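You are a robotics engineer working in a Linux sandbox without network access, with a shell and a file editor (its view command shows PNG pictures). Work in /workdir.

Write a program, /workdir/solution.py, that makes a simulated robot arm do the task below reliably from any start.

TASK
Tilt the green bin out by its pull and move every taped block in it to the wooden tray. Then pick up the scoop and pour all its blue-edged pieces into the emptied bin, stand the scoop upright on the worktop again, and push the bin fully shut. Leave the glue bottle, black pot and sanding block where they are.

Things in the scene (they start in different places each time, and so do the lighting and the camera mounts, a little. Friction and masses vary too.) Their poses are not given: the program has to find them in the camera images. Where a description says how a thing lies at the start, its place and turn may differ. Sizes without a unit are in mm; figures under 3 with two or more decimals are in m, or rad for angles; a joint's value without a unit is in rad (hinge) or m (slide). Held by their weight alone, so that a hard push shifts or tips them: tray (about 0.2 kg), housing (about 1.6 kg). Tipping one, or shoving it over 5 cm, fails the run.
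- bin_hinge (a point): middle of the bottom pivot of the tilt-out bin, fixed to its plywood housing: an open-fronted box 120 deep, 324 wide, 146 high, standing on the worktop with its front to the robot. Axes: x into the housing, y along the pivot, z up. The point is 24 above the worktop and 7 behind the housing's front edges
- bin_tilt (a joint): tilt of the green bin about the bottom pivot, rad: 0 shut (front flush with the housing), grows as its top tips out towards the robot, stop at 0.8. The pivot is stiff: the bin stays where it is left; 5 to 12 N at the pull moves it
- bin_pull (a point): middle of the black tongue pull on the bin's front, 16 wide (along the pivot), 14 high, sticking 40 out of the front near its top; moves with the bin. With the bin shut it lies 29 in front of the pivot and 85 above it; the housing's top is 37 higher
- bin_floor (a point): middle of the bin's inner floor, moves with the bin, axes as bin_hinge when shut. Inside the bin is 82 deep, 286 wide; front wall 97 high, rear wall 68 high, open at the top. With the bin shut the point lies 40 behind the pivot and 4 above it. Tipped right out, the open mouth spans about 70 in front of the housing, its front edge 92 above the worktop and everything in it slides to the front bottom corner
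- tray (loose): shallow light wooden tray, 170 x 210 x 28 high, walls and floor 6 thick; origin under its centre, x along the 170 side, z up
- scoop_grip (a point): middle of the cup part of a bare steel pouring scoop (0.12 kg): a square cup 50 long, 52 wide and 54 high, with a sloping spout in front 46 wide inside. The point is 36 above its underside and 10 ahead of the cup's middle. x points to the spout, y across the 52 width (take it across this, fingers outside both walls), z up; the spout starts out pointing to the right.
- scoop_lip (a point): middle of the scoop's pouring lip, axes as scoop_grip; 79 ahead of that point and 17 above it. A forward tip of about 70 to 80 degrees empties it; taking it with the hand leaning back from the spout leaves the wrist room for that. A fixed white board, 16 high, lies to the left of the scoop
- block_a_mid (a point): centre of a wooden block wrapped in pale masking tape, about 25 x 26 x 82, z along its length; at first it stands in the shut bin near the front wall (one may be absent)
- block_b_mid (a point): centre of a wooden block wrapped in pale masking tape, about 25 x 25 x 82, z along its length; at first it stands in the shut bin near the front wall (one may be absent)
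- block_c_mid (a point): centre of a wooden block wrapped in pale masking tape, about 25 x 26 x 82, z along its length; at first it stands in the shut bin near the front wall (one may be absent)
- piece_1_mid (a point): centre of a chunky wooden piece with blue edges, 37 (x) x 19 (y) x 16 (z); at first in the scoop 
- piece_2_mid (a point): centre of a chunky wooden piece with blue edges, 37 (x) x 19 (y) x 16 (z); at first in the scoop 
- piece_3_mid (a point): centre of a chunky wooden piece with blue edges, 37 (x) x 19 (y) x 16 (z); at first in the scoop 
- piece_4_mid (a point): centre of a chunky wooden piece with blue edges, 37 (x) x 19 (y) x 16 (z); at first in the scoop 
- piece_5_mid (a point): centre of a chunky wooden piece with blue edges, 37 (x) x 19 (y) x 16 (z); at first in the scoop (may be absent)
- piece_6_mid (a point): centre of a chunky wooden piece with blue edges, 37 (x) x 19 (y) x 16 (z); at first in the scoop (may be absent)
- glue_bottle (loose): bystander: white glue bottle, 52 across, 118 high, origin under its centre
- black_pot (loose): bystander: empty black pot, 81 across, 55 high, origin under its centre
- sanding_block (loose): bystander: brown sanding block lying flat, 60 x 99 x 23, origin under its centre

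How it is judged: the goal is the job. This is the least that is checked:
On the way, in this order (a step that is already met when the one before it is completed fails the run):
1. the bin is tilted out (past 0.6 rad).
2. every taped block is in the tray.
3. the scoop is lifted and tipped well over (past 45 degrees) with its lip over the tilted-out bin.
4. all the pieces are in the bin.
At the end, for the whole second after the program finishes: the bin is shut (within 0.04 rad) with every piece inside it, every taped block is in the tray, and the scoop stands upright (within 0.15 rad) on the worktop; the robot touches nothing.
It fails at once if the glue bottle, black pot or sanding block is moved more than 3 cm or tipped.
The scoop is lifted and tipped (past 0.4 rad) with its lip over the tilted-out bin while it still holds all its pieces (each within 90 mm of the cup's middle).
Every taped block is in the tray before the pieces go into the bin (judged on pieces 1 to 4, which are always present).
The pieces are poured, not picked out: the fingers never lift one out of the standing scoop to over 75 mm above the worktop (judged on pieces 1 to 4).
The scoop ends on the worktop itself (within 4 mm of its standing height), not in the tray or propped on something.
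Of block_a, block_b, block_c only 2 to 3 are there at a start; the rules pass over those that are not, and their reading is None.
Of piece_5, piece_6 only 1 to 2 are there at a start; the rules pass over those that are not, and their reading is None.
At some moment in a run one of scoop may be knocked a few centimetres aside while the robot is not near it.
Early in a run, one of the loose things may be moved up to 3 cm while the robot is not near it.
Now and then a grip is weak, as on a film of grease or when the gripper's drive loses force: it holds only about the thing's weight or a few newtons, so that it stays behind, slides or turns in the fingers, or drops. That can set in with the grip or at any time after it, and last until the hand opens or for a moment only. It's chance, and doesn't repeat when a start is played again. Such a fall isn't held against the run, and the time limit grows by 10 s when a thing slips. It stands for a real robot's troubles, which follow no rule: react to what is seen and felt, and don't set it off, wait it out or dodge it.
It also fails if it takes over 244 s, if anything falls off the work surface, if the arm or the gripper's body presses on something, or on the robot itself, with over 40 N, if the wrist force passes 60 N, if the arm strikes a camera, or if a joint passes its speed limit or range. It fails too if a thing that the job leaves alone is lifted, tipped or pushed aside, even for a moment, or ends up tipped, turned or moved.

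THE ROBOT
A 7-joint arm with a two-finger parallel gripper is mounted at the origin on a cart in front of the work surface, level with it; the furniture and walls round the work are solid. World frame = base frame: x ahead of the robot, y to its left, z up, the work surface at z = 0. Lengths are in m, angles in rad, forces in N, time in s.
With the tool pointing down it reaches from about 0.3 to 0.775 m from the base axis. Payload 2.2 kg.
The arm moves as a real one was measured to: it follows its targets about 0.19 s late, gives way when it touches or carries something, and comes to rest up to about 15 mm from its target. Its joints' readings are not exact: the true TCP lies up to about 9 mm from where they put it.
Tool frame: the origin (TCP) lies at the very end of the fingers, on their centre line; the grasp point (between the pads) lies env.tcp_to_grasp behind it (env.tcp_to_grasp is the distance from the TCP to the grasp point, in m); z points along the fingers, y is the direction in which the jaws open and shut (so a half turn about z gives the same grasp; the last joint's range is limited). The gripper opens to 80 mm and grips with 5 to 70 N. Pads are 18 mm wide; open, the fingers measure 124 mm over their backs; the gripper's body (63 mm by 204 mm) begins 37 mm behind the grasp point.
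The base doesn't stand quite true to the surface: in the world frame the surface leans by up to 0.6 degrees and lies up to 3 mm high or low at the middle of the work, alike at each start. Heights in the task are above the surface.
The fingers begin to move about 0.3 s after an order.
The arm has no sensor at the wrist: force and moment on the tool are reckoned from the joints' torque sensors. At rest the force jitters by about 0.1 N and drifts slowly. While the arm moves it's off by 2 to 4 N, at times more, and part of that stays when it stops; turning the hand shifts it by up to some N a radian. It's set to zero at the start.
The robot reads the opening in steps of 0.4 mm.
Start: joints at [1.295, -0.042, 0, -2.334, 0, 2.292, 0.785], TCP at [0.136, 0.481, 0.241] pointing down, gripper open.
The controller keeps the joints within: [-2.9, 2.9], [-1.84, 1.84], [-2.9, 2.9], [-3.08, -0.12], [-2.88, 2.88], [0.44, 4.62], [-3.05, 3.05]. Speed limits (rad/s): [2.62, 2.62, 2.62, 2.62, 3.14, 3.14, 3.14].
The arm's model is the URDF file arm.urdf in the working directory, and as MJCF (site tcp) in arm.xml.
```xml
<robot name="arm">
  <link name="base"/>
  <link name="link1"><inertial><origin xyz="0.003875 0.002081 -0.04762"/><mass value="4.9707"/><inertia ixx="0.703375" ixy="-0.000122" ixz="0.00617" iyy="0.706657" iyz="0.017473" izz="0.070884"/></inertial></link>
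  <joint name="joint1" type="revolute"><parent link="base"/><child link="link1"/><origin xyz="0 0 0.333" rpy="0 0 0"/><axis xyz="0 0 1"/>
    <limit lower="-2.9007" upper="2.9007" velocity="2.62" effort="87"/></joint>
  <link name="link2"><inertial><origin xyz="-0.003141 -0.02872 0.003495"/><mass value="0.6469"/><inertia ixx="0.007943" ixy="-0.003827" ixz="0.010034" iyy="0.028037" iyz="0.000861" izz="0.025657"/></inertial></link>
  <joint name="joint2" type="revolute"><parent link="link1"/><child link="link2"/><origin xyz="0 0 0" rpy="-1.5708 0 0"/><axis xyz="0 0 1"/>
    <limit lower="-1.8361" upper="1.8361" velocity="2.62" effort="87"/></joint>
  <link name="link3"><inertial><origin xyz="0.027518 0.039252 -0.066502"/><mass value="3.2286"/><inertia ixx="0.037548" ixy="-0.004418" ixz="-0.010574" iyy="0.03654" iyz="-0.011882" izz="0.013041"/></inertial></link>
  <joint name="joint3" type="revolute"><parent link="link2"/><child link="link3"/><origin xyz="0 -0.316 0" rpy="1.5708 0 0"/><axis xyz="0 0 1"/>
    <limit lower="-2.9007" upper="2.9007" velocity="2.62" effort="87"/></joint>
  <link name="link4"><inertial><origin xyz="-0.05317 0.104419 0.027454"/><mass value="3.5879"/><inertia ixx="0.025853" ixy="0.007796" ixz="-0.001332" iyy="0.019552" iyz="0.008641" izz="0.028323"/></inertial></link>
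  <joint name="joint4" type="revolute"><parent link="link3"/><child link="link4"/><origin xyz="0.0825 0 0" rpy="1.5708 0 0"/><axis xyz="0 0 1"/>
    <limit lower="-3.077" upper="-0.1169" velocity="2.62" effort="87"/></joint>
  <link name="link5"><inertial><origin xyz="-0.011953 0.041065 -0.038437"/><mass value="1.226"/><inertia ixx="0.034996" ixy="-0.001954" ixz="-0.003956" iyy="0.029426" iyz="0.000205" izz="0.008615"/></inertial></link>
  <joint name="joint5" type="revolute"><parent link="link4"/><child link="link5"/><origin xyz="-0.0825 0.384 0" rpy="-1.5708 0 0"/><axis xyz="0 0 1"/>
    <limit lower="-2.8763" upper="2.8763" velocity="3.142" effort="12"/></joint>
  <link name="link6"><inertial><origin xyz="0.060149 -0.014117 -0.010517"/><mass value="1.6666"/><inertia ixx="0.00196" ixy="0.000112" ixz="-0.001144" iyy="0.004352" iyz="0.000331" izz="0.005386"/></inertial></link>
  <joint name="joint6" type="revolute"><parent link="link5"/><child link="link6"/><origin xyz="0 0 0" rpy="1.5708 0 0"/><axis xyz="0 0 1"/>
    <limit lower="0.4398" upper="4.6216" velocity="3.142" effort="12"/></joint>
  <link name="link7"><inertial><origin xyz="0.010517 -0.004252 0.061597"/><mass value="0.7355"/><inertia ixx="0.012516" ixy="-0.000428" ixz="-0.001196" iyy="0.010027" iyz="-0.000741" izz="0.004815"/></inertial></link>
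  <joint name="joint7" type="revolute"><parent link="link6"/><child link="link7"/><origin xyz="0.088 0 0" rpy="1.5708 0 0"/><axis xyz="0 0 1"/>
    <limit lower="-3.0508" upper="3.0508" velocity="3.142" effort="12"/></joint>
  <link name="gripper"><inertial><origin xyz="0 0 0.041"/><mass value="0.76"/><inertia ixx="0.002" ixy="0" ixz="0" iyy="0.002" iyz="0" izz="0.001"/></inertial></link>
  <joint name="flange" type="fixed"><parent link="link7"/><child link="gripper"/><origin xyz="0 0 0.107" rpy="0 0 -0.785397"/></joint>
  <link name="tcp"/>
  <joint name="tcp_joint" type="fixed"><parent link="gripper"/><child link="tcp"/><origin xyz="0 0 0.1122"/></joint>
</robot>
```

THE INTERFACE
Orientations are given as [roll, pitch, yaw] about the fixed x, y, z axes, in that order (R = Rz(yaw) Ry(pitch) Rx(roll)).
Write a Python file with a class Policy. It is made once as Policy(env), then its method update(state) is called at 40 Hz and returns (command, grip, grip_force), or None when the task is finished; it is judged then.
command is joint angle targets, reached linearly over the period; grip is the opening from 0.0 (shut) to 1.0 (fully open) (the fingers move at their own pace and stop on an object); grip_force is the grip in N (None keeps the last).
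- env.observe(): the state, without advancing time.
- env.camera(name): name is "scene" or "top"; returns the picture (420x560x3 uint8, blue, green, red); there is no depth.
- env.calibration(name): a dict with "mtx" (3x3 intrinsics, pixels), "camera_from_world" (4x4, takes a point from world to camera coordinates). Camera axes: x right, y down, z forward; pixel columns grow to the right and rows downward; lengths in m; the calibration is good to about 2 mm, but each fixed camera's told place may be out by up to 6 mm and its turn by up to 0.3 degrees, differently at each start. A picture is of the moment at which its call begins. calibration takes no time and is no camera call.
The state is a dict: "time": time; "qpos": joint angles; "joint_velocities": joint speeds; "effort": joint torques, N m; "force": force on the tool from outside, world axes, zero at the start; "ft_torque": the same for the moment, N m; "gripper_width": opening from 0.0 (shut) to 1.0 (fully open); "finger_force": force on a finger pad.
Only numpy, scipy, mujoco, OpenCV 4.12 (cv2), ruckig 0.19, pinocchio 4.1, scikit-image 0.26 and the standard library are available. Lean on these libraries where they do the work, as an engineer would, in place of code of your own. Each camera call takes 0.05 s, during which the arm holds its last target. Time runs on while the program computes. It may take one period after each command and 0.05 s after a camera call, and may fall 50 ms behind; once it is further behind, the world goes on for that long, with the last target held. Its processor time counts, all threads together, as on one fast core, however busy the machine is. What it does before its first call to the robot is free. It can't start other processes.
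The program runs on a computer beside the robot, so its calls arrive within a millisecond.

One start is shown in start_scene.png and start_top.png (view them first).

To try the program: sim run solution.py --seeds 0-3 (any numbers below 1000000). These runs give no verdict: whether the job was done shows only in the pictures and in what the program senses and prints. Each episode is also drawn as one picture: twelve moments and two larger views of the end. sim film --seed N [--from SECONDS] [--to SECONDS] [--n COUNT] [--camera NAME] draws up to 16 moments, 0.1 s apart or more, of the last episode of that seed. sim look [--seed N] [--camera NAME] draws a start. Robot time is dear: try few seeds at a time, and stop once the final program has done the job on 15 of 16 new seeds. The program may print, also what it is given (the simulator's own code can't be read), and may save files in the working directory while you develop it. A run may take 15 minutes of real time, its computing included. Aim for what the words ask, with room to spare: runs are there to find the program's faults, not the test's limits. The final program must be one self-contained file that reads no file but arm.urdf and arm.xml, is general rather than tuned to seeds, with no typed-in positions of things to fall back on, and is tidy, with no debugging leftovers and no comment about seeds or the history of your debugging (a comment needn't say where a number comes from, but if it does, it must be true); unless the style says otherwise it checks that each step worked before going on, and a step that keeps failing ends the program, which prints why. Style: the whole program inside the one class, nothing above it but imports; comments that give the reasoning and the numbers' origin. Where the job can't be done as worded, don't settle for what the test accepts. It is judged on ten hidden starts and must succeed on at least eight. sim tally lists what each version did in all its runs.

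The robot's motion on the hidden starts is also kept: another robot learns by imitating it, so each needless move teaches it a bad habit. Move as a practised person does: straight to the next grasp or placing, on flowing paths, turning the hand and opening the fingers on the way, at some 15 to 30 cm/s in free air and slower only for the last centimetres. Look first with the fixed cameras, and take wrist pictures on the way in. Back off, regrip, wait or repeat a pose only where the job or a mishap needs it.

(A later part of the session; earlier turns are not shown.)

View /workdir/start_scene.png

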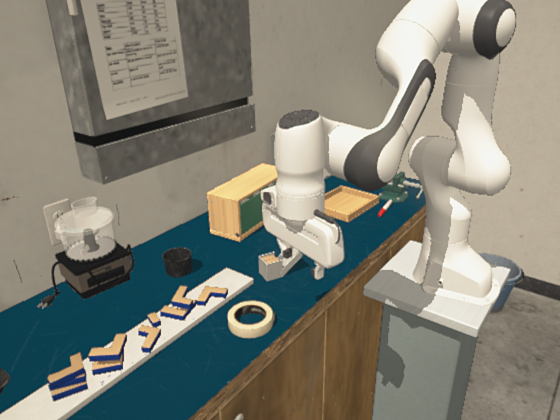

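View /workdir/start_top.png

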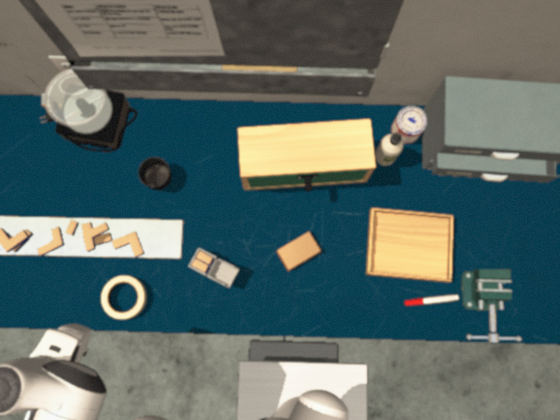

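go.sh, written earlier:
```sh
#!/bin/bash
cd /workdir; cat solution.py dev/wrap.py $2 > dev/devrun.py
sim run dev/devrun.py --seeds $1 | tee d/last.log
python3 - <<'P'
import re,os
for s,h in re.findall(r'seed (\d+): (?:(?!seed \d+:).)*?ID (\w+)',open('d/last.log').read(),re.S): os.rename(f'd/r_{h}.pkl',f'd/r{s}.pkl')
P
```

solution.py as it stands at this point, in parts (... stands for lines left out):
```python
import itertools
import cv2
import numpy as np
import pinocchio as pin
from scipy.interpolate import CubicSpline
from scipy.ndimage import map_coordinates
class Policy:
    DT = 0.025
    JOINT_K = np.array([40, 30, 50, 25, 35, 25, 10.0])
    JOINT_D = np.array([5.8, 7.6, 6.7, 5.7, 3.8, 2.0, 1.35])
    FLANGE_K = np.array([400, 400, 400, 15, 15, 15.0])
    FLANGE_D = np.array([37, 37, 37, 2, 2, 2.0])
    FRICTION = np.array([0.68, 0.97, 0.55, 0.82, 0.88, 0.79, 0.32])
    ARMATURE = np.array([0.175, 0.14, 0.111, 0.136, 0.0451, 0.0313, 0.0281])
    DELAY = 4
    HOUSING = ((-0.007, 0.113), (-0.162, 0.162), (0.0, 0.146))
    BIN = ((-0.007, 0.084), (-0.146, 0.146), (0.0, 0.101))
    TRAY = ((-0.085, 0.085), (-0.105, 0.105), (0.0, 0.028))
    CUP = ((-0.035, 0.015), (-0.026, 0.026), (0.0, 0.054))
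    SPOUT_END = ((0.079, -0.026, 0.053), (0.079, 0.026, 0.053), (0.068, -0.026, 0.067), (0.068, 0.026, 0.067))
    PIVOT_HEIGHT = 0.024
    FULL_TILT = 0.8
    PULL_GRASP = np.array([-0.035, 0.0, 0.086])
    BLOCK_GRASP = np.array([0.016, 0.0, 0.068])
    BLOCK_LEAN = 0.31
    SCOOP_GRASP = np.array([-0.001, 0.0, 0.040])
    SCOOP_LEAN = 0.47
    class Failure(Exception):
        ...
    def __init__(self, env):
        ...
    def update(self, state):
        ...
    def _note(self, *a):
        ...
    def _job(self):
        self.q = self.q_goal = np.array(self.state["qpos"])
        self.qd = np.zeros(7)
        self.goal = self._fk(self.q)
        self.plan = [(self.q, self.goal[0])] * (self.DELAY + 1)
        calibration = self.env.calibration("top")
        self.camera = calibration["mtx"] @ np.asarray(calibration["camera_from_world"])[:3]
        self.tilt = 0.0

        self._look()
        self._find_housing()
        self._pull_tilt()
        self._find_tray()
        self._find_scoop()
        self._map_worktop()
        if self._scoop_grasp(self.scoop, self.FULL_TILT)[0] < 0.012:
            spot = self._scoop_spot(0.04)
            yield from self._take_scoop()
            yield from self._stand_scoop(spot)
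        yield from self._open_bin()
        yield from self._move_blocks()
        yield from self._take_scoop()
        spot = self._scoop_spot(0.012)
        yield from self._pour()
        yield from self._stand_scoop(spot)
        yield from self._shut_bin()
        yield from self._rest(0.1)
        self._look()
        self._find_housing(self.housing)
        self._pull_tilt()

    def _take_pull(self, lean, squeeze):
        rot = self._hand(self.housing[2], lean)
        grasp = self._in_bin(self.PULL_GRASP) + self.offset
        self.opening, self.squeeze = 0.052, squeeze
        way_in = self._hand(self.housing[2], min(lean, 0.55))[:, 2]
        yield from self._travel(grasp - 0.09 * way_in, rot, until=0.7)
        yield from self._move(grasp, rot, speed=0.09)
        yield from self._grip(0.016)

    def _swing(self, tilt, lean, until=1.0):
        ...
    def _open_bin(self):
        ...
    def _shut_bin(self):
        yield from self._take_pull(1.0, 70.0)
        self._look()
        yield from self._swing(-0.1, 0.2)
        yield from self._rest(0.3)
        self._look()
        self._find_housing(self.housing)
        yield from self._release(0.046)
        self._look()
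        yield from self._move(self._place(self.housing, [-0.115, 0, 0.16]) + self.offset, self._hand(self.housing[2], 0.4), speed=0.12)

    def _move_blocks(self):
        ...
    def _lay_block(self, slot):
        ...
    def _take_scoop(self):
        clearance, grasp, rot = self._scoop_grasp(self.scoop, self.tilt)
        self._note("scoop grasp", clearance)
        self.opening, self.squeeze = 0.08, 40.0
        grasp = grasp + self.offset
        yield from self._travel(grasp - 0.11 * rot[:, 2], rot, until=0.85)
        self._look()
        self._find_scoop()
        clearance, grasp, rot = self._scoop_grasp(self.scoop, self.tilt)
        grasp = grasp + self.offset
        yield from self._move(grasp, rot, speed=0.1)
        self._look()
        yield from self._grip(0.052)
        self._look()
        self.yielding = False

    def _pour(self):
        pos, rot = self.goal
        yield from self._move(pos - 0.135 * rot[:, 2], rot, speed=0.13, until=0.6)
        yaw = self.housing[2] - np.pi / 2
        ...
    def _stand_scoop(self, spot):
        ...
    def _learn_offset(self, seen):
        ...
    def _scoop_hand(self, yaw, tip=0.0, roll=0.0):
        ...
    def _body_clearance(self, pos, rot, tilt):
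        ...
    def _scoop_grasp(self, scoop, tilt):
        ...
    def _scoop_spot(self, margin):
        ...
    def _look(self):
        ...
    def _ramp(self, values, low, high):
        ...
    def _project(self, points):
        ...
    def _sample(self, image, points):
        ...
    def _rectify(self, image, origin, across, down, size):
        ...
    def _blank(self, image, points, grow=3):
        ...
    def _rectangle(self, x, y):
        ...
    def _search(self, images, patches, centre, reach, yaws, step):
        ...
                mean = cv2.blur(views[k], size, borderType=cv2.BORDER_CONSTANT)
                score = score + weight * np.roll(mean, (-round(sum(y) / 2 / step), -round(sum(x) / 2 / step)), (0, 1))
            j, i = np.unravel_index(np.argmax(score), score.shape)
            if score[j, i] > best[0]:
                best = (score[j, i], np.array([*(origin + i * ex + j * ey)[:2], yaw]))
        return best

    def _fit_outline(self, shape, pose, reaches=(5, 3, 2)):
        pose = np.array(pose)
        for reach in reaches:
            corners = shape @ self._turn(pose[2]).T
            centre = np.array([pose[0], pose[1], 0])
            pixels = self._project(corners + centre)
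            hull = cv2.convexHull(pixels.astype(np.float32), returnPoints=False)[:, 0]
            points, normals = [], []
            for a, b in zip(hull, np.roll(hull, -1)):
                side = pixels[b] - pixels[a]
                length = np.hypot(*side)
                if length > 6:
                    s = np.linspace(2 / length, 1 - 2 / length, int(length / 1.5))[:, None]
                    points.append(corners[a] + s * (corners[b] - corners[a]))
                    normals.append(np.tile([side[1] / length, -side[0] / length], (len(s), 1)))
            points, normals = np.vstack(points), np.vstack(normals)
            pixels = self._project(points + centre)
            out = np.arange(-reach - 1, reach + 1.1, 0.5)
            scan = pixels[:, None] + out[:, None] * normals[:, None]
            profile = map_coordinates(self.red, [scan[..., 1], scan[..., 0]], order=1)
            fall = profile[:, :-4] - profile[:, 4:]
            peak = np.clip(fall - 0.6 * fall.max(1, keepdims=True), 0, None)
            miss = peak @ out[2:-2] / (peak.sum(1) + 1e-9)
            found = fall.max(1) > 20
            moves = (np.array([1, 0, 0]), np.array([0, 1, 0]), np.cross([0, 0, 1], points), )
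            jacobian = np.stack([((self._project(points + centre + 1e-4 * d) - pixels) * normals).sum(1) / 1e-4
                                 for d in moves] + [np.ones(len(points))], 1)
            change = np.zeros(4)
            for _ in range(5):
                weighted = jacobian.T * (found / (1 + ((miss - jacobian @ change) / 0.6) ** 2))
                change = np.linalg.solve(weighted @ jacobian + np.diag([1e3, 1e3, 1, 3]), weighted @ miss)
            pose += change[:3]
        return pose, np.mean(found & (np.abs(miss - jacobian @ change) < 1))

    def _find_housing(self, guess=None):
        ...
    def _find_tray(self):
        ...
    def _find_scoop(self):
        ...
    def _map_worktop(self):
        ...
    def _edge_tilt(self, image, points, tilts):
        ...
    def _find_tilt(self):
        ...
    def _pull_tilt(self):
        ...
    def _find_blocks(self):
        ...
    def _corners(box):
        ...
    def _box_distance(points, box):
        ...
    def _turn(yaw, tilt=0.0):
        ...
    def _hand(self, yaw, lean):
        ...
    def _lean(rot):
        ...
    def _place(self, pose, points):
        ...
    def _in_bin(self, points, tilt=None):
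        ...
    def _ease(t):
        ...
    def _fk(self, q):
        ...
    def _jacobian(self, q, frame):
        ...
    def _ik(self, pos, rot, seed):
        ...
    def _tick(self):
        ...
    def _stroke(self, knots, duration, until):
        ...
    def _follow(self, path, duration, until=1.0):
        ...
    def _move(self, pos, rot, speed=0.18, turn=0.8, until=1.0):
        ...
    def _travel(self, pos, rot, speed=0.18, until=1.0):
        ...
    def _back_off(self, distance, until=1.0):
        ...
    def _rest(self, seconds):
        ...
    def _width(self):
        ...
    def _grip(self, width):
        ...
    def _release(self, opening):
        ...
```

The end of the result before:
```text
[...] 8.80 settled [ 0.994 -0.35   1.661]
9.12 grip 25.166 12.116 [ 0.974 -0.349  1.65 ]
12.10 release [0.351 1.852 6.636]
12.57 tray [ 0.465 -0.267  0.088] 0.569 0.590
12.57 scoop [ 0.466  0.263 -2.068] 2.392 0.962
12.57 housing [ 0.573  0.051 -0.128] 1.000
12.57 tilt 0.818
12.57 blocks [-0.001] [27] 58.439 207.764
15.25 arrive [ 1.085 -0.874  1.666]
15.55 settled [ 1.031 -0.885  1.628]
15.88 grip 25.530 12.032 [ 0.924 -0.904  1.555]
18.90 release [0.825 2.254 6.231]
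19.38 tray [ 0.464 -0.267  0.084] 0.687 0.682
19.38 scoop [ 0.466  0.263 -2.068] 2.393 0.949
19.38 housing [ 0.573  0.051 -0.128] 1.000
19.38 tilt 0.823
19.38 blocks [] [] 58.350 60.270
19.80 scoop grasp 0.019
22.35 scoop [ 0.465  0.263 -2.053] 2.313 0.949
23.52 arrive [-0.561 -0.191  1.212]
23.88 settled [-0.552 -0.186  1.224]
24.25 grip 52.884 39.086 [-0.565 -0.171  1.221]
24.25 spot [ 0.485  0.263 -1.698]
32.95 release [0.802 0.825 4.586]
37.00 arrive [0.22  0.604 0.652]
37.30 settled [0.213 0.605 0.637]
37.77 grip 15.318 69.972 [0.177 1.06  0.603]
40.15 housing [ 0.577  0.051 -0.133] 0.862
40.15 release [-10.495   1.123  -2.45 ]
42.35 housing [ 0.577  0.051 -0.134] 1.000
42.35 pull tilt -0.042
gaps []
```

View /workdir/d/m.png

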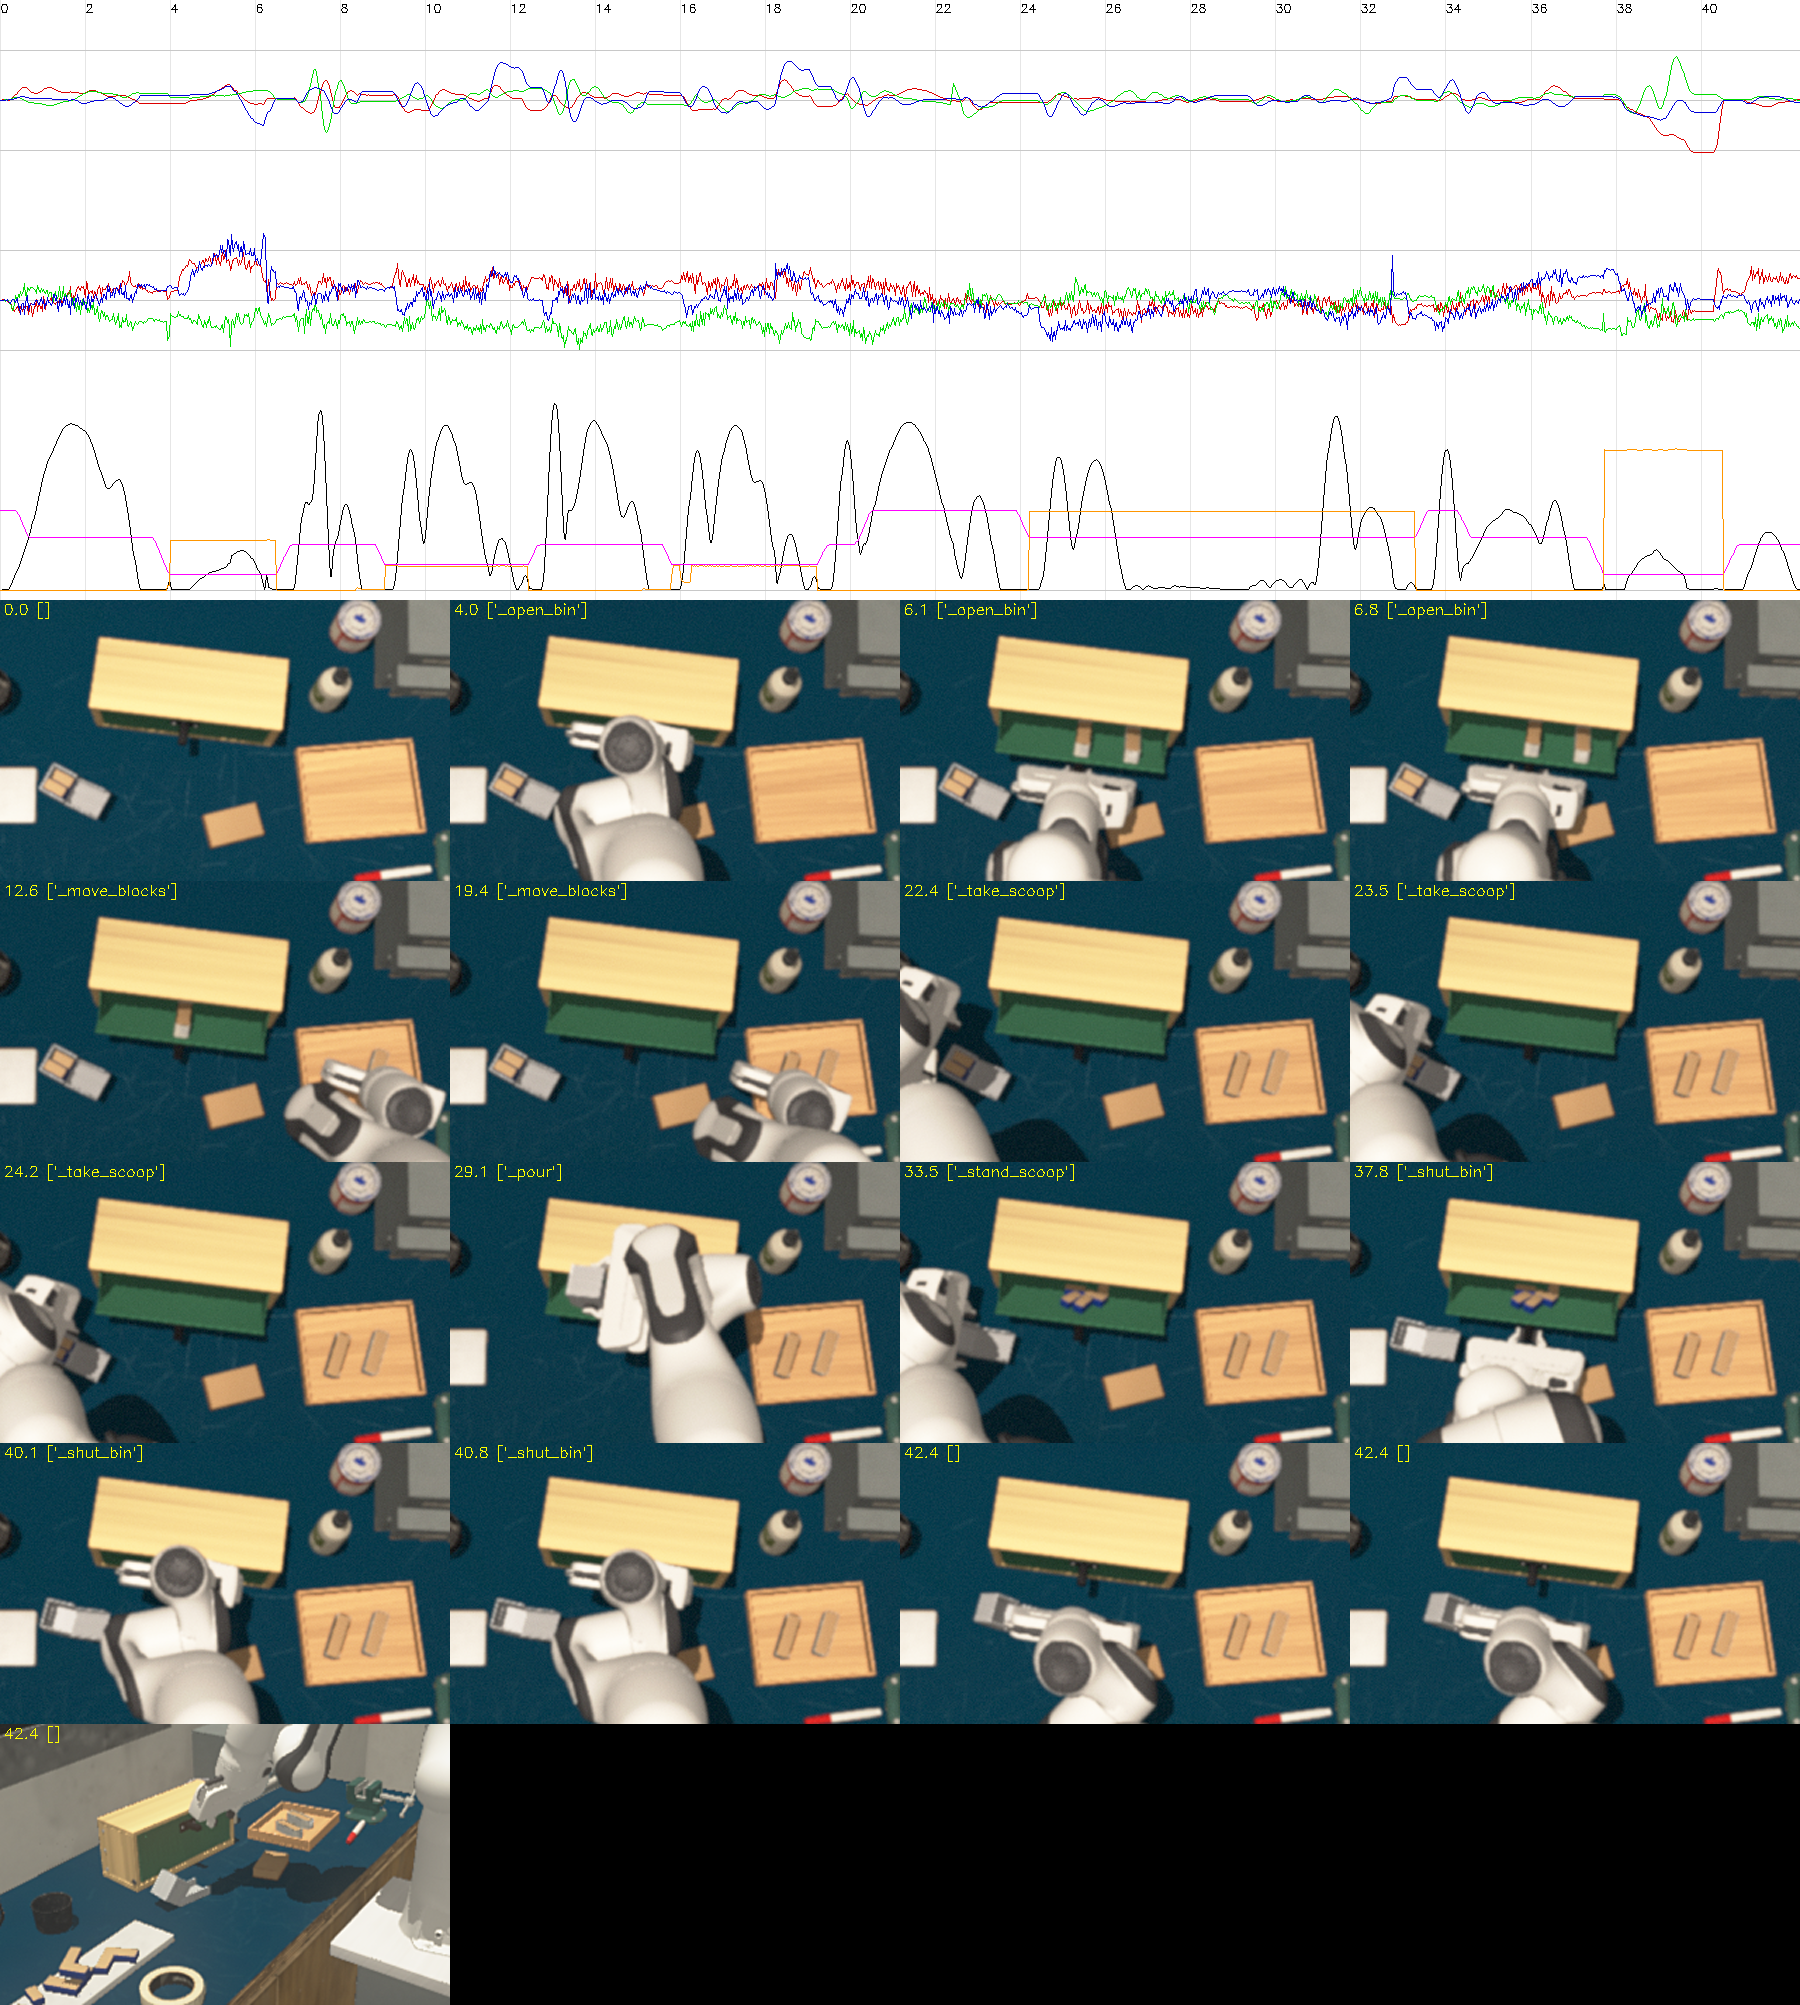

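```bash
cd /workdir; sim film --seed 0 --from 40.6 --to 42.4 --n 12 --camera scene; python3 dev/an.py 0 40 43 4
```

View /workdir/pics/part_0_1.png

```text
picture: /workdir/pics/part_1_0.png
40.00 [536.8  55.2 110.6] [-10.5   1.1  -2.5] F [-2.2 -3.9  0.2] M [-7.2  5.9 -2.4] push [0. 0. 0.] w 15.3 ff 70.0 1 ['_rest', '_shut_bin']
40.10 [536.8  55.2 110.6] [-10.5   1.1  -2.4] F [-2.3 -3.9  0.1] M [-7.2  5.8 -2.4] push [0. 0. 0.] w 15.3 ff 70.0 1 ['_rest', '_shut_bin']
40.25 [536.8  55.2 110.6] [-10.5   1.1  -2.5] F [-2.3 -4.   0.1] M [-7.3  5.9 -2.5] push [0. 0. 0.] w 15.3 ff 70.0 1 ['_release', '_shut_bin']
40.35 [536.7  55.2 110.5] [-9.6  1.  -2.3] F [ 3.2 -3.8 -1.6] M [-7.  -3.7 -2.1] push [0. 0. 0.] w 15.3 ff 69.9 1 ['_release', '_shut_bin']
40.45 [536.6  55.3 110.5] [-3.9  0.5 -1. ] F [ 5.4 -3.1 -0.4] M [-6.2 -8.4 -1.3] push [0. 0. 0.] w 15.3 ff 69.9 1 ['_release', '_shut_bin']
40.55 [536.7  55.4 110.5] [-0.2  0.2 -0.1] F [ 1.8 -2.9  0.4] M [-4.1 -0.5 -2.1] push [0. 0. 0.] w 17.5 ff 0.0 1 ['_release', '_shut_bin']
40.65 [536.7  55.4 110.5] [-0.1  0.2 -0.1] F [ 1.9 -2.3  1. ] M [-2.9 -1.  -1.9] push [0. 0. 0.] w 25.9 ff 0.0 1 ['_release', '_shut_bin']
40.75 [536.7  55.4 110.5] [-0.1  0.2 -0.1] F [ 1.7 -2.5  0.8] M [-3.2 -0.4 -1.9] push [0. 0. 0.] w 35.7 ff 0.0 1 ['_release', '_shut_bin']
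40.90 [536.7  55.4 110.5] [-0.1  0.2 -0.1] F [ 1.3 -2.3  1. ] M [-2.8  0.1 -1.5] push [0. 0. 0.] w 45.2 ff 0.0 0 ['_stroke', '_follow']
41.00 [536.6  55.4 110.5] [ 0.   0.1 -0.3] F [ 1.5 -2.5  1. ] M [-3.4 -0.2 -1.7] push [0. 0. 0.] w 46.0 ff 0.0 0 ['_stroke', '_follow']
41.10 [534.8  55.5 111.1] [-0.4  0.1 -0.7] F [ 3.9 -4.4 -0.6] M [-7.  -3.4 -3.8] push [0. 0. 0.] w 46.0 ff 0.0 0 ['_stroke', '_follow']
41.20 [531.3  56.1 113.5] [-0.7  0.2 -0.5] F [ 4.  -4.5 -1. ] M [-7.3 -3.  -3.8] push [0. 0. 0.] w 46.0 ff 0.0 0 ['_stroke', '_follow']
41.30 [525.9  57.2 117.7] [-0.8  0.6  0.1] F [ 5.6 -6.  -1.2] M [-9.7 -5.2 -5.3] push [0. 0. 0.] w 46.0 ff 0.0 0 ['_stroke', '_follow']
41.40 [518.3  58.4 122.8] [-1.1  0.7  0.5] F [ 4.7 -4.3  0.3] M [-6.1 -4.5 -4.1] push [0. 0. 0.] w 46.0 ff 0.0 0 ['_stroke', '_follow']
41.50 [509.2  59.5 128.7] [-1.4  0.6  0.6] F [ 3.8 -3.5 -1.7] M [-5.6 -1.5 -3.6] push [0. 0. 0.] w 46.0 ff 0.0 0 ['_stroke', '_follow']
41.60 [499.7  60.6 135.2] [-1.3  0.4  0.6] F [ 5.2 -3.7  0.2] M [-5.1 -4.5 -4.4] push [0. 0. 0.] w 46.0 ff 0.0 0 ['_stroke', '_follow']
41.70 [490.5  61.8 141.8] [-1.   0.3  0.7] F [ 4.4 -3.8  0.8] M [-4.8 -3.1 -4.2] push [0. 0. 0.] w 46.0 ff 0.0 0 ['_stroke', '_follow']
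41.80 [481.8  62.9 147.7] [-0.7  0.1  0.7] F [ 3.8 -5.   0.2] M [-7.1 -1.5 -5. ] push [0. 0. 0.] w 46.0 ff 0.0 0 ['_stroke', '_follow']
41.90 [474.2  64.2 152.6] [-0.5  0.2  0.5] F [ 3.9 -4.3 -0.1] M [-5.8 -1.2 -4.6] push [0. 0. 0.] w 46.0 ff 0.0 0 ['_stroke', '_follow']
42.00 [468.4  65.2 156.1] [-0.4  0.4  0.2] F [ 4.5 -5.3  0.9] M [-7.  -2.6 -5.9] push [0. 0. 0.] w 46.0 ff 0.0 0 ['_stroke', '_follow']
42.10 [464.8  65.6 158.3] [-0.3  0.3 -0.2] F [ 5.4 -5.3 -0.2] M [-7.4 -3.  -6.1] push [0. 0. 0.] w 46.0 ff 0.0 0 ['_stroke', '_follow']
42.20 [463.3  65.7 159.3] [-0.1  0.1 -0.4] F [ 4.6 -4.2 -0.9] M [-5.8 -1.2 -5.2] push [0. 0. 0.] w 46.0 ff 0.0 0 ['_stroke', '_follow']
42.30 [463.2  65.5 159.5] [ 0.1 -0.  -0.5] F [ 4.2 -5.4 -0.6] M [-7.4 -0.8 -5.7] push [0. 0. 0.] w 46.0 ff 0.0 0 ['_rest']
```

```text
The path /workdir/pics/part_0_1.png does not exist. Please provide a valid path.
```

View /workdir/pics/part_1_0.png

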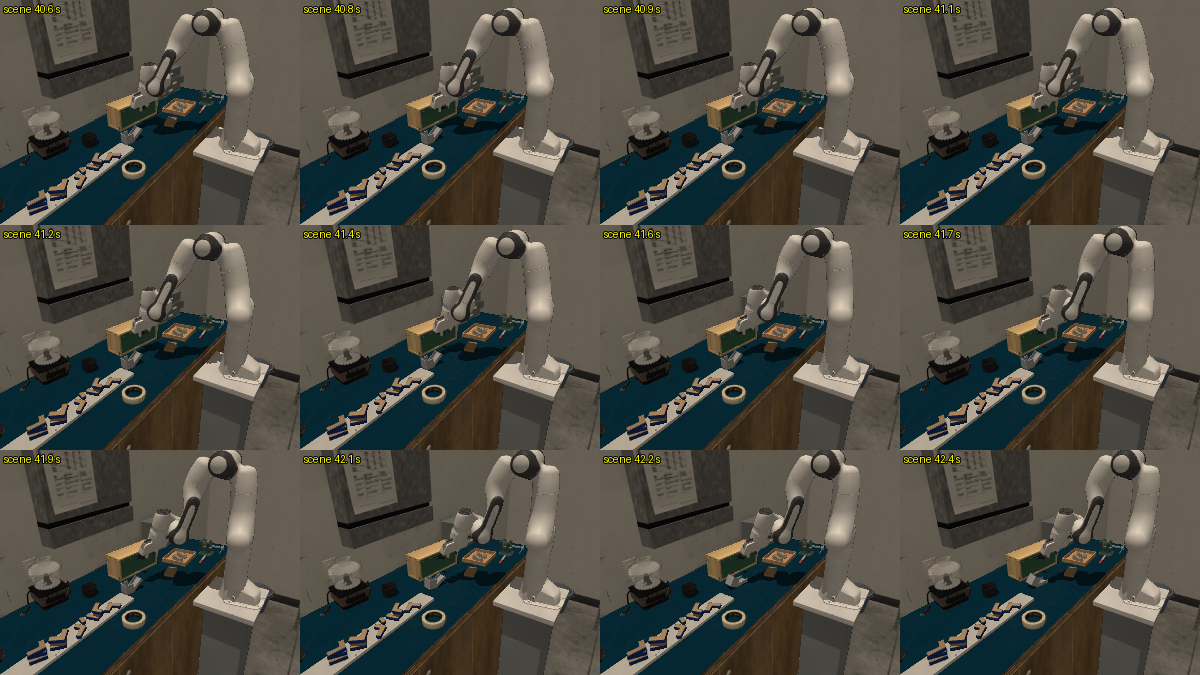

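```bash
cd /workdir; sim film --seed 0 --from 41.9 --to 43.8 --n 12 --camera top; python3 -c "
import cv2,glob,os,numpy as np
f=max(glob.glob('pics/part*'),key=os.path.getmtime); a=cv2.imread(f); print(a.shape)
t=[cv2.resize(a[r*225+105:r*225+150,c*300+90:c*300+150],None,fx=5,fy=5,interpolation=cv2.INTER_CUBIC) for r in range(3) for c in range(4)]
e=cv2.imread('pics/film_32_0.png')[675:]
cv2.imwrite('d/m.png',np.vstack([np.hstack(t[i*4:i*4+4]) for i in range(3)]+[e]))"
```

View /workdir/d/m.png

```text
picture: /workdir/pics/part_2_0.png
(675, 1200, 3)
```

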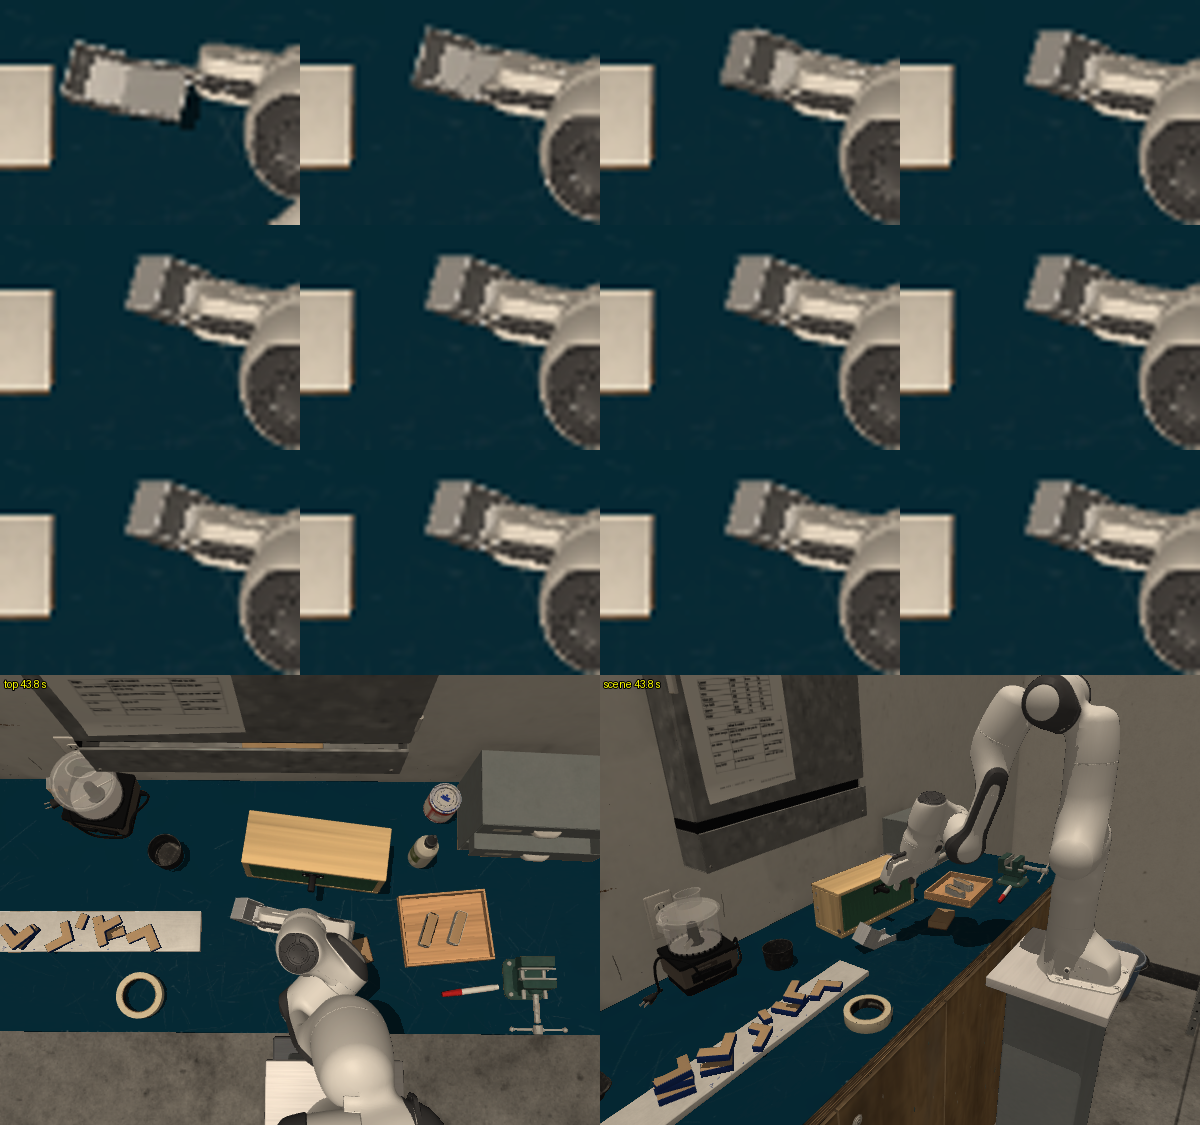

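```bash
cd /workdir; python3 - <<'E'
s=open('solution.py').read()
def rep(a,b):
    global s
    assert a in s,a; s=s.replace(a,b)
rep("def _fit_outline(self, shape, pose, reaches=(5, 3, 2)):","def _fit_outline(self, shape, pose, reaches=(5, 3, 2), visible=None):")
rep("            pixels = self._project(points + centre)\n","""            if visible:
                keep = visible(points @ self._turn(pose[2]))
                points, normals = points[keep], normals[keep]
            pixels = self._project(points + centre)
""")
rep("np.diag([1e3, 1e3, 1, 3])","np.diag([1e3, 1e3, 1e6 if visible else 1, 3])")
rep("""        yield from self._grip(0.052)
        self._look()
""","""        yield from self._grip(0.052)
        self._look()
        pos, rot = self._fk(self.state["qpos"])
        yaw = np.arctan2(-rot[0, 1], rot[1, 1])
        pose, match = self._fit_outline(self.scoop_shape, [*self.scoop[:2], yaw], (7, 4, 2), lambda p: p[:, 0] > 0.035)
        self._note("held scoop", pose, match)
        self._learn_offset(self._place(pose, self.SCOOP_GRASP))
""")
rep("""        yield from self._move(grasp, rot, speed=0.1)
        self._look()
""","""        yield from self._move(grasp, rot, speed=0.1)
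""")
rep("        yield from self._grip(0.016)","        yield from self._rest(0.1)\n        self._look()\n        yield from self._grip(0.016)")
rep("[-0.115, 0, 0.16]) + self.offset, self._hand(self.housing[2], 0.4), speed=0.12)","[-0.11, 0, 0.16]) + self.offset, self._hand(self.housing[2], 0.3), speed=0.12, until=0.4)\n        yield from self._travel(self._place(self.housing, [-0.13, -0.17, 0.19]), self._hand(self.housing[2], 0.2))")
open('solution.py','w').write(s)
E
dev/go.sh 2-9; for s in 2 3 4 5 6 7 8 9; do echo == $s; python3 dev/an.py $s | grep -v -e housing -e ' tray' -e settled -e ' tilt 0.[78]'; done
```

```text
seed 2: ran (57.31 s, 0.13 s of it while the program computed)
  peaks (forces smoothed over 0.04 s; joint_speed as a share of its limit): {'wrist_N': 17.0, 'joint_speed': 0.64}
  printed:
    ID f3d0ec
seed 3: ran (44.57 s, 0.07 s of it while the program computed)
  peaks (forces smoothed over 0.04 s; joint_speed as a share of its limit): {'wrist_N': 35.74, 'joint_speed': 0.49}
  printed:
    ID ab3b55
seed 4: ran (51.02 s, 0.14 s of it while the program computed)
  peaks (forces smoothed over 0.04 s; joint_speed as a share of its limit): {'wrist_N': 11.31, 'joint_speed': 0.49}
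  printed:
    ID ec42f4
seed 5: ran (43.9 s, 0.1 s of it while the program computed)
  peaks (forces smoothed over 0.04 s; joint_speed as a share of its limit): {'wrist_N': 9.15, 'joint_speed': 0.5}
  printed:
    ID 841672
seed 6: ran (44.53 s, 0.07 s of it while the program computed)
  peaks (forces smoothed over 0.04 s; joint_speed as a share of its limit): {'wrist_N': 8.85, 'joint_speed': 0.48}
  printed:
    ID 5ba51b
seed 7: ran (50.6 s, 0.05 s of it while the program computed)
  peaks (forces smoothed over 0.04 s; joint_speed as a share of its limit): {'wrist_N': 18.34, 'joint_speed': 0.49}
  printed:
    ID d2cb57
seed 8: ran (30.82 s)
  peaks (forces smoothed over 0.04 s; joint_speed as a share of its limit): {'wrist_N': 19.57, 'joint_speed': 0.49}
  printed:
    Traceback (most recent call last):
      File "/workdir/dev/devrun.py", line 643, in update
        try: r=super().update(st)
               ~~~~~~~~~~~~~~^^^^
      File "/workdir/dev/devrun.py", line 57, in update
        return next(self.job, None)
      File "/workdir/dev/devrun.py", line 87, in _job
        yield from self._move_blocks()
      File "/workdir/dev/devrun.py", line 178, in _move_blocks
        yield from self._lay_block(slots.pop(0))
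                                   ~~~~~~~~~^^^
    IndexError: pop from empty list
    
    ID d5ebbd
seed 9: ran (50.46 s, 0.06 s of it while the program computed)
  peaks (forces smoothed over 0.04 s; joint_speed as a share of its limit): {'wrist_N': 12.51, 'joint_speed': 0.48}
  printed:
    ID 187b1e
seed 2 drawn, picture: /workdir/pics/film_40_2.png
seed 3 drawn, picture: /workdir/pics/film_40_3.png
seed 4 drawn, picture: /workdir/pics/film_40_4.png
seed 5 drawn, picture: /workdir/pics/film_40_5.png
seed 6 drawn, picture: /workdir/pics/film_40_6.png
seed 7 drawn, picture: /workdir/pics/film_40_7.png
seed 8 drawn, picture: /workdir/pics/film_40_8.png
seed 9 drawn, picture: /workdir/pics/film_40_9.png
8 run
== 2
0.00 pull tilt -0.041
0.00 scoop [ 0.456  0.218 -2.007] 2.487 0.910
0.00 spot [ 0.366  0.238 -1.673]
0.00 scoop grasp 0.036
2.05 scoop [ 0.456  0.219 -2.001] 2.468 0.936
3.23 arrive [-0.377  0.485  1.377]
3.92 grip 51.426 39.802 [-0.371  0.484  1.379]
3.92 held scoop [ 0.454  0.218 -2.001] 1.000
3.92 offset [ 0.987 -0.453  0.   ]
5.35 release [3.84  1.32  3.655]
8.53 arrive [-0.43   0.717  0.737]
9.35 grip 15.683 24.971 [-0.31  -0.629  0.696]
9.35 offset [ 0.755 -2.768  0.   ]
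11.43 pulled 81 0.851 6.057 [-0.052  0.002 -0.056]
11.43 release [-1.382  1.409 -3.482]
12.05 blocks [-0.08   0.002  0.083] [26 26 26] 54.185 222.950
13.82 arrive [-0.096 -0.705  0.209]
14.45 grip 25.530 11.947 [-0.018 -0.692  0.339]
17.62 release [1.184 2.458 6.602]
18.10 scoop [ 0.374  0.238 -1.692] 2.480 0.949
18.10 blocks [0.002 0.083] [26 26] 53.427 220.440
21.00 arrive [ 0.037 -1.131  0.691]
21.60 grip 25.530 11.841 [ 0.082 -1.114  0.754]
24.88 release [0.886 1.779 6.603]
25.35 scoop [ 0.374  0.238 -1.693] 2.479 0.962
25.35 blocks [0.083] [26] 53.592 220.746
28.35 arrive [-0.084 -0.824  1.114]
28.98 grip 25.166 11.834 [-0.011 -0.795  1.19 ]
32.35 release [1.268 1.882 6.379]
32.83 scoop [ 0.374  0.238 -1.692] 2.478 0.949
32.83 blocks [] [] 53.777 57.398
33.20 scoop grasp 0.067
35.55 scoop [ 0.373  0.237 -1.692] 2.449 0.886
36.73 arrive [-0.441 -0.068  1.106]
37.42 grip 51.426 39.865 [-0.429 -0.055  1.115]
37.42 held scoop [ 0.374  0.236 -1.695] 1.000
37.42 offset [-0.42  -2.622  0.   ]
37.42 spot [ 0.363  0.247 -1.683]
46.25 release [1.279 1.523 4.174]
50.25 arrive [-0.351  0.336  0.45 ]
51.08 grip 14.954 69.968 [-0.425  0.834  0.408]
53.67 release [-5.714 -1.947 -3.481]
55.73 pull tilt -0.030
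gaps []
== 3
0.00 pull tilt -0.040
0.00 scoop [ 0.415  0.238 -1.869] 2.491 0.962
3.92 arrive [-1.069  0.759  1.203]
4.75 grip 15.683 24.998 [-1.04   1.114  1.207]
4.75 offset [-0.023  1.916  0.   ]
6.83 pulled 81 0.787 6.598 [-0.048  0.002 -0.05 ]
6.83 release [1.528 3.078 0.288]
7.45 blocks [-0.084 -0.007] [27 27] 62.139 216.859
9.22 arrive [ 1.516 -0.235  2.507]
9.85 grip 25.530 12.407 [ 1.429 -0.233  2.441]
12.60 release [0.798 1.619 5.255]
13.07 scoop [ 0.415  0.238 -1.87 ] 2.490 0.962
13.07 blocks [-0.007] [27] 62.652 217.662
15.50 arrive [ 1.776 -1.141  3.098]
16.12 grip 25.530 12.589 [ 1.644 -1.319  3.007]
18.90 release [1.298 1.379 5.337]
19.38 scoop [ 0.415  0.238 -1.869] 2.490 0.962
19.38 blocks [] [] 62.466 66.003
19.75 scoop grasp 0.104
22.32 scoop [ 0.415  0.237 -1.854] 2.414 0.962
23.50 arrive [-0.606  0.063  1.182]
24.20 grip 51.426 39.941 [-0.585  0.046  1.187]
24.20 held scoop [ 0.408  0.239 -1.855] 1.000
24.20 offset [5.804 0.211 0.   ]
24.20 spot [ 0.415  0.237 -1.56 ]
33.58 release [1.076 1.201 4.337]
37.58 arrive [11.364  2.391 45.554]
38.48 grip 2.553 2.660 [11.014  2.185 43.459]
40.85 release [-13.819   0.716 -13.748]
43.05 pull tilt 0.257
gaps []
== 4
0.00 pull tilt -0.046
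0.00 scoop [ 0.448  0.228 -1.696] 2.483 0.916
3.73 arrive [-0.996  1.632  1.111]
4.55 grip 15.318 24.997 [-1.025 -0.575  1.098]
4.55 offset [-0.194 -1.763  0.   ]
6.62 pulled 81 0.821 3.764 [-0.046  0.001 -0.053]
6.62 release [ 3.992  0.277 -2.027]
7.25 blocks [-0.077  0.005  0.087] [26 27 27] 68.646 231.691
8.97 arrive [4.165 0.254 7.798]
9.57 grip 25.895 14.058 [ 3.349 -4.091  7.325]
12.50 release [1.719 1.964 4.373]
12.97 scoop [ 0.448  0.228 -1.695] 2.483 0.892
12.97 blocks [0.005 0.087] [27 27] 68.743 231.076
15.62 arrive [ 3.485 -1.199  7.425]
16.23 grip 26.260 14.132 [ 3.232 -3.683  6.856]
19.30 release [1.429 1.6   4.504]
19.77 scoop [ 0.448  0.228 -1.695] 2.483 0.916
19.77 blocks [0.088] [26] 70.991 230.514
22.55 arrive [ 3.547 -1.027  8.161]
23.15 grip 26.260 14.370 [ 3.592 -4.116  7.485]
26.32 release [1.6   1.706 4.754]
26.80 scoop [ 0.448  0.228 -1.695] 2.484 0.904
26.80 blocks [] [] 71.602 73.859
27.18 scoop grasp 0.047
29.52 scoop [ 0.447  0.228 -1.685] 2.469 0.904
30.68 arrive [-0.674  0.188  1.17 ]
31.38 grip 51.426 39.961 [-0.672  0.176  1.152]
31.38 held scoop [ 0.435  0.229 -1.689] 1.000
31.38 offset [11.369 -3.137  0.   ]
31.38 spot [ 0.447  0.228 -1.694]
40.12 release [1.117 1.499 4.219]
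44.17 arrive [-0.045  0.612  0.787]
45.00 grip 15.318 69.958 [-0.075  1.328  0.735]
47.38 release [-7.173 -0.664 -2.139]
49.42 pull tilt -0.053
gaps []
== 5
0.00 pull tilt -0.050
0.00 scoop [ 0.426  0.212 -1.858] 2.492 0.899
3.77 arrive [-0.985  1.635  1.115]
4.60 grip 15.683 24.992 [-1.013  0.226  1.123]
4.60 offset [-0.116 -1.044  0.   ]
6.67 pulled 81 0.844 4.599 [-0.048  0.001 -0.055]
6.67 release [ 1.797  1.404 -2.999]
7.30 blocks [0.001 0.076] [26 27] 70.817 227.678
9.05 arrive [ 2.974 -0.12   5.32 ]
9.65 grip 25.895 13.337 [ 2.719 -1.895  5.116]
12.65 release [1.667 2.391 4.599]
13.12 scoop [ 0.426  0.212 -1.859] 2.491 0.886
13.12 blocks [0.076] [27] 71.312 228.631
15.90 arrive [ 2.572 -1.     5.98 ]
16.50 grip 25.895 13.712 [ 2.452 -2.412  5.665]
19.52 release [1.901 2.479 4.376]
20.00 scoop [ 0.462  0.202 -1.475] 2.426 0.691
20.00 blocks [] [] 71.131 75.122
20.38 scoop grasp 0.060
22.50 scoop [ 0.471  0.199 -1.22 ] 2.448 0.642
23.68 arrive [-0.599 -0.146  0.93 ]
24.38 grip 51.426 39.963 [-0.633  0.059  0.952]
24.38 held scoop [ 0.465  0.198 -1.225] 1.000
24.38 offset [5.434 0.956 0.   ]
24.38 spot [ 0.471  0.209 -1.683]
33.02 release [1.078 1.074 4.077]
37.08 arrive [-0.003  0.655  0.832]
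37.90 grip 15.318 69.984 [-0.045  0.289  0.812]
40.27 release [-7.539  0.241 -1.633]
42.35 pull tilt -0.050
gaps []
== 6
0.00 pull tilt -0.010
0.00 scoop [ 0.417  0.219 -1.377] 2.479 0.838
3.33 arrive [-0.628  1.379  0.917]
4.15 grip 15.683 24.990 [-0.622  1.167  0.905]
4.15 offset [0.021 0.782 0.   ]
6.22 pulled 81 0.832 5.444 [-0.049  0.002 -0.054]
6.22 release [ 0.976  2.855 -2.775]
6.85 blocks [-0.005  0.077] [26 27] 84.651 219.827
8.62 arrive [2.175 0.607 3.294]
9.25 grip 25.530 13.083 [ 2.036 -0.087  3.174]
12.43 release [0.857 2.411 6.134]
12.90 scoop [ 0.419  0.243 -1.266] 2.491 0.775
12.90 blocks [0.078] [26] 80.494 219.252
15.78 arrive [ 2.334 -0.905  3.812]
16.40 grip 25.166 13.483 [ 2.143 -1.282  3.639]
19.60 release [0.74  1.292 5.924]
20.07 scoop [ 0.419  0.243 -1.267] 2.491 0.775
20.07 blocks [] [] 80.345 84.137
20.45 scoop grasp 0.042
22.80 scoop [ 0.419  0.243 -1.264] 2.366 0.775
23.95 arrive [ 0.207 -0.191  1.05 ]
24.65 grip 51.426 39.821 [ 0.17  -0.161  1.014]
24.65 held scoop [ 0.417  0.243 -1.269] 1.000
24.65 offset [2.805 1.648 0.   ]
24.65 spot [ 0.349  0.273 -1.602]
33.58 release [0.713 1.303 3.962]
37.70 arrive [-0.271  0.496  0.621]
38.52 grip 15.318 69.993 [-0.321  0.814  0.592]
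40.92 release [-10.035   0.763  -2.403]
43.00 pull tilt -0.013
gaps []
== 7
0.00 pull tilt -0.045
0.00 scoop [ 0.441  0.194 -2.044] 2.500 0.976
0.00 spot [ 0.361  0.224 -1.637]
0.00 scoop grasp 0.042
2.05 scoop [ 0.441  0.194 -2.045] 2.500 0.976
3.20 arrive [-0.23   0.431  1.342]
3.90 grip 51.426 39.988 [-0.23   0.395  1.331]
3.90 held scoop [ 0.437  0.195 -2.046] 1.000
3.90 offset [ 3.801 -1.958  0.   ]
5.30 release [3.453 1.512 3.782]
8.53 arrive [-0.484  0.71   0.651]
9.35 grip 15.683 24.976 [-0.483  0.451  0.63 ]
9.35 offset [ 3.799 -1.987  0.   ]
11.43 pulled 81 0.853 6.062 [-0.052  0.002 -0.056]
11.43 release [-1.058  2.44  -3.669]
12.05 blocks [0.002 0.077] [27 26] 59.464 214.258
13.80 arrive [0.705 0.783 1.371]
14.43 grip 25.166 12.075 [0.693 0.745 1.377]
17.88 release [0.967 2.373 6.914]
18.35 scoop [ 0.337  0.232 -2.155] 2.498 1.000
18.35 blocks [0.077] [26] 60.112 212.776
21.55 arrive [ 0.821 -1.496  1.53 ]
22.18 grip 25.530 11.903 [ 0.823 -1.493  1.548]
25.65 release [1.211 2.439 7.06 ]
26.12 scoop [ 0.337  0.231 -2.155] 2.498 1.000
26.12 blocks [] [] 60.064 62.589
26.50 scoop grasp 0.077
29.12 scoop [ 0.338  0.227 -2.165] 2.141 0.655
30.30 arrive [ 0.006 -0.451  1.089]
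31.00 grip 51.426 39.958 [ 0.008 -0.441  1.091]
31.00 held scoop [ 0.341  0.226 -2.167] 0.710
31.00 offset [ 1.598 -0.493  0.   ]
31.00 spot [ 0.338  0.227 -1.64 ]
39.85 release [1.414 1.517 4.233]
43.85 arrive [-0.493  0.284  0.587]
44.67 grip 15.318 69.993 [-0.524  0.534  0.565]
47.05 release [-7.456 -0.594 -1.645]
49.10 pull tilt -0.041
gaps []
== 8
0.00 pull tilt -0.041
0.00 scoop [ 0.406  0.24  -1.98 ] 2.498 0.963
0.00 spot [ 0.306  0.26  -1.506]
0.00 scoop grasp 0.033
1.80 scoop [ 0.406  0.24  -1.977] 2.498 0.963
2.95 arrive [-0.105  0.277  1.351]
3.65 grip 51.426 39.968 [-0.115  0.262  1.339]
3.65 held scoop [ 0.4    0.242 -1.978] 1.000
3.65 offset [ 5.375 -2.319  0.   ]
5.10 release [3.505 1.803 3.618]
8.38 arrive [-0.545  0.682  0.584]
9.20 grip 15.683 24.943 [-0.781  1.768  0.57 ]
9.20 offset [5.112 1.422 0.   ]
11.28 pulled 81 0.851 5.728 [-0.051  0.002 -0.056]
11.28 release [-0.868  3.342 -3.606]
11.90 blocks [-0.087  0.076] [28 27] 63.256 231.326
13.65 arrive [1.242 0.054 1.806]
14.28 grip 25.530 12.186 [1.182 0.049 1.781]
17.60 release [-1.979  3.683  1.052]
18.32 scoop [ 0.312  0.261 -1.544] 2.496 0.976
18.32 blocks [-0.087  0.076] [27 27] 63.053 230.737
21.05 arrive [ 1.515 -2.158  1.99 ]
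21.65 grip 25.530 12.101 [ 1.304 -2.042  1.85 ]
24.73 release [0.707 2.336 6.195]
25.20 scoop [ 0.326  0.279 -1.305] 2.498 0.940
25.20 blocks [0.076] [27] 62.708 230.705
28.30 arrive [ 1.521 -1.054  2.607]
28.93 grip 25.530 12.390 [ 1.261 -1.169  2.402]
gaps []
== 9
0.00 pull tilt -0.045
0.00 scoop [ 0.396  0.249 -1.924] 2.489 1.000
3.88 arrive [-1.047  0.691  1.2  ]
4.70 grip 15.683 24.999 [-1.163 -1.586  1.187]
4.70 offset [ 0.278 -4.526  0.   ]
6.78 pulled 81 0.879 6.419 [-0.054  0.003 -0.058]
6.78 release [-3.54   0.889 -4.252]
7.40 blocks [-0.078 -0.     0.083] [26 26 26] 66.748 212.673
9.20 arrive [-0.418 -0.033 -0.199]
9.82 grip 25.166 11.935 [-0.362 -0.044 -0.083]
12.53 release [0.957 1.335 6.937]
13.00 scoop [ 0.396  0.249 -1.923] 2.489 0.987
13.00 blocks [0.    0.083] [27 26] 66.183 192.775
15.38 arrive [ 0.106 -0.989  0.393]
15.97 grip 25.530 11.857 [ 0.151 -0.992  0.429]
18.77 release [0.834 1.594 6.817]
19.25 scoop [ 0.396  0.249 -1.923] 2.490 0.987
19.25 blocks [0.083] [26] 66.312 192.552
21.75 arrive [-0.017 -1.51   0.267]
22.38 grip 25.530 11.836 [ 0.019 -1.505  0.314]
25.27 release [1.038 2.022 6.819]
25.75 scoop [ 0.396  0.249 -1.924] 2.489 1.000
25.75 blocks [] [] 65.959 69.603
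26.12 scoop grasp 0.097
28.50 scoop [ 0.396  0.249 -1.926] 2.298 0.859
29.68 arrive [-0.08  -0.508  1.142]
30.38 grip 51.426 39.965 [-0.11  -0.428  1.149]
30.38 held scoop [ 0.399  0.246 -1.928] 1.000
30.38 offset [-2.407 -3.524  0.   ]
30.38 spot [ 0.396  0.249 -1.529]
39.73 release [1.068 1.286 4.303]
43.73 arrive [-0.471  1.085  0.708]
44.55 grip 15.318 69.994 [-0.471  1.107  0.706]
46.92 release [-8.25  -1.475 -1.874]
48.95 pull tilt -0.039
gaps []
```

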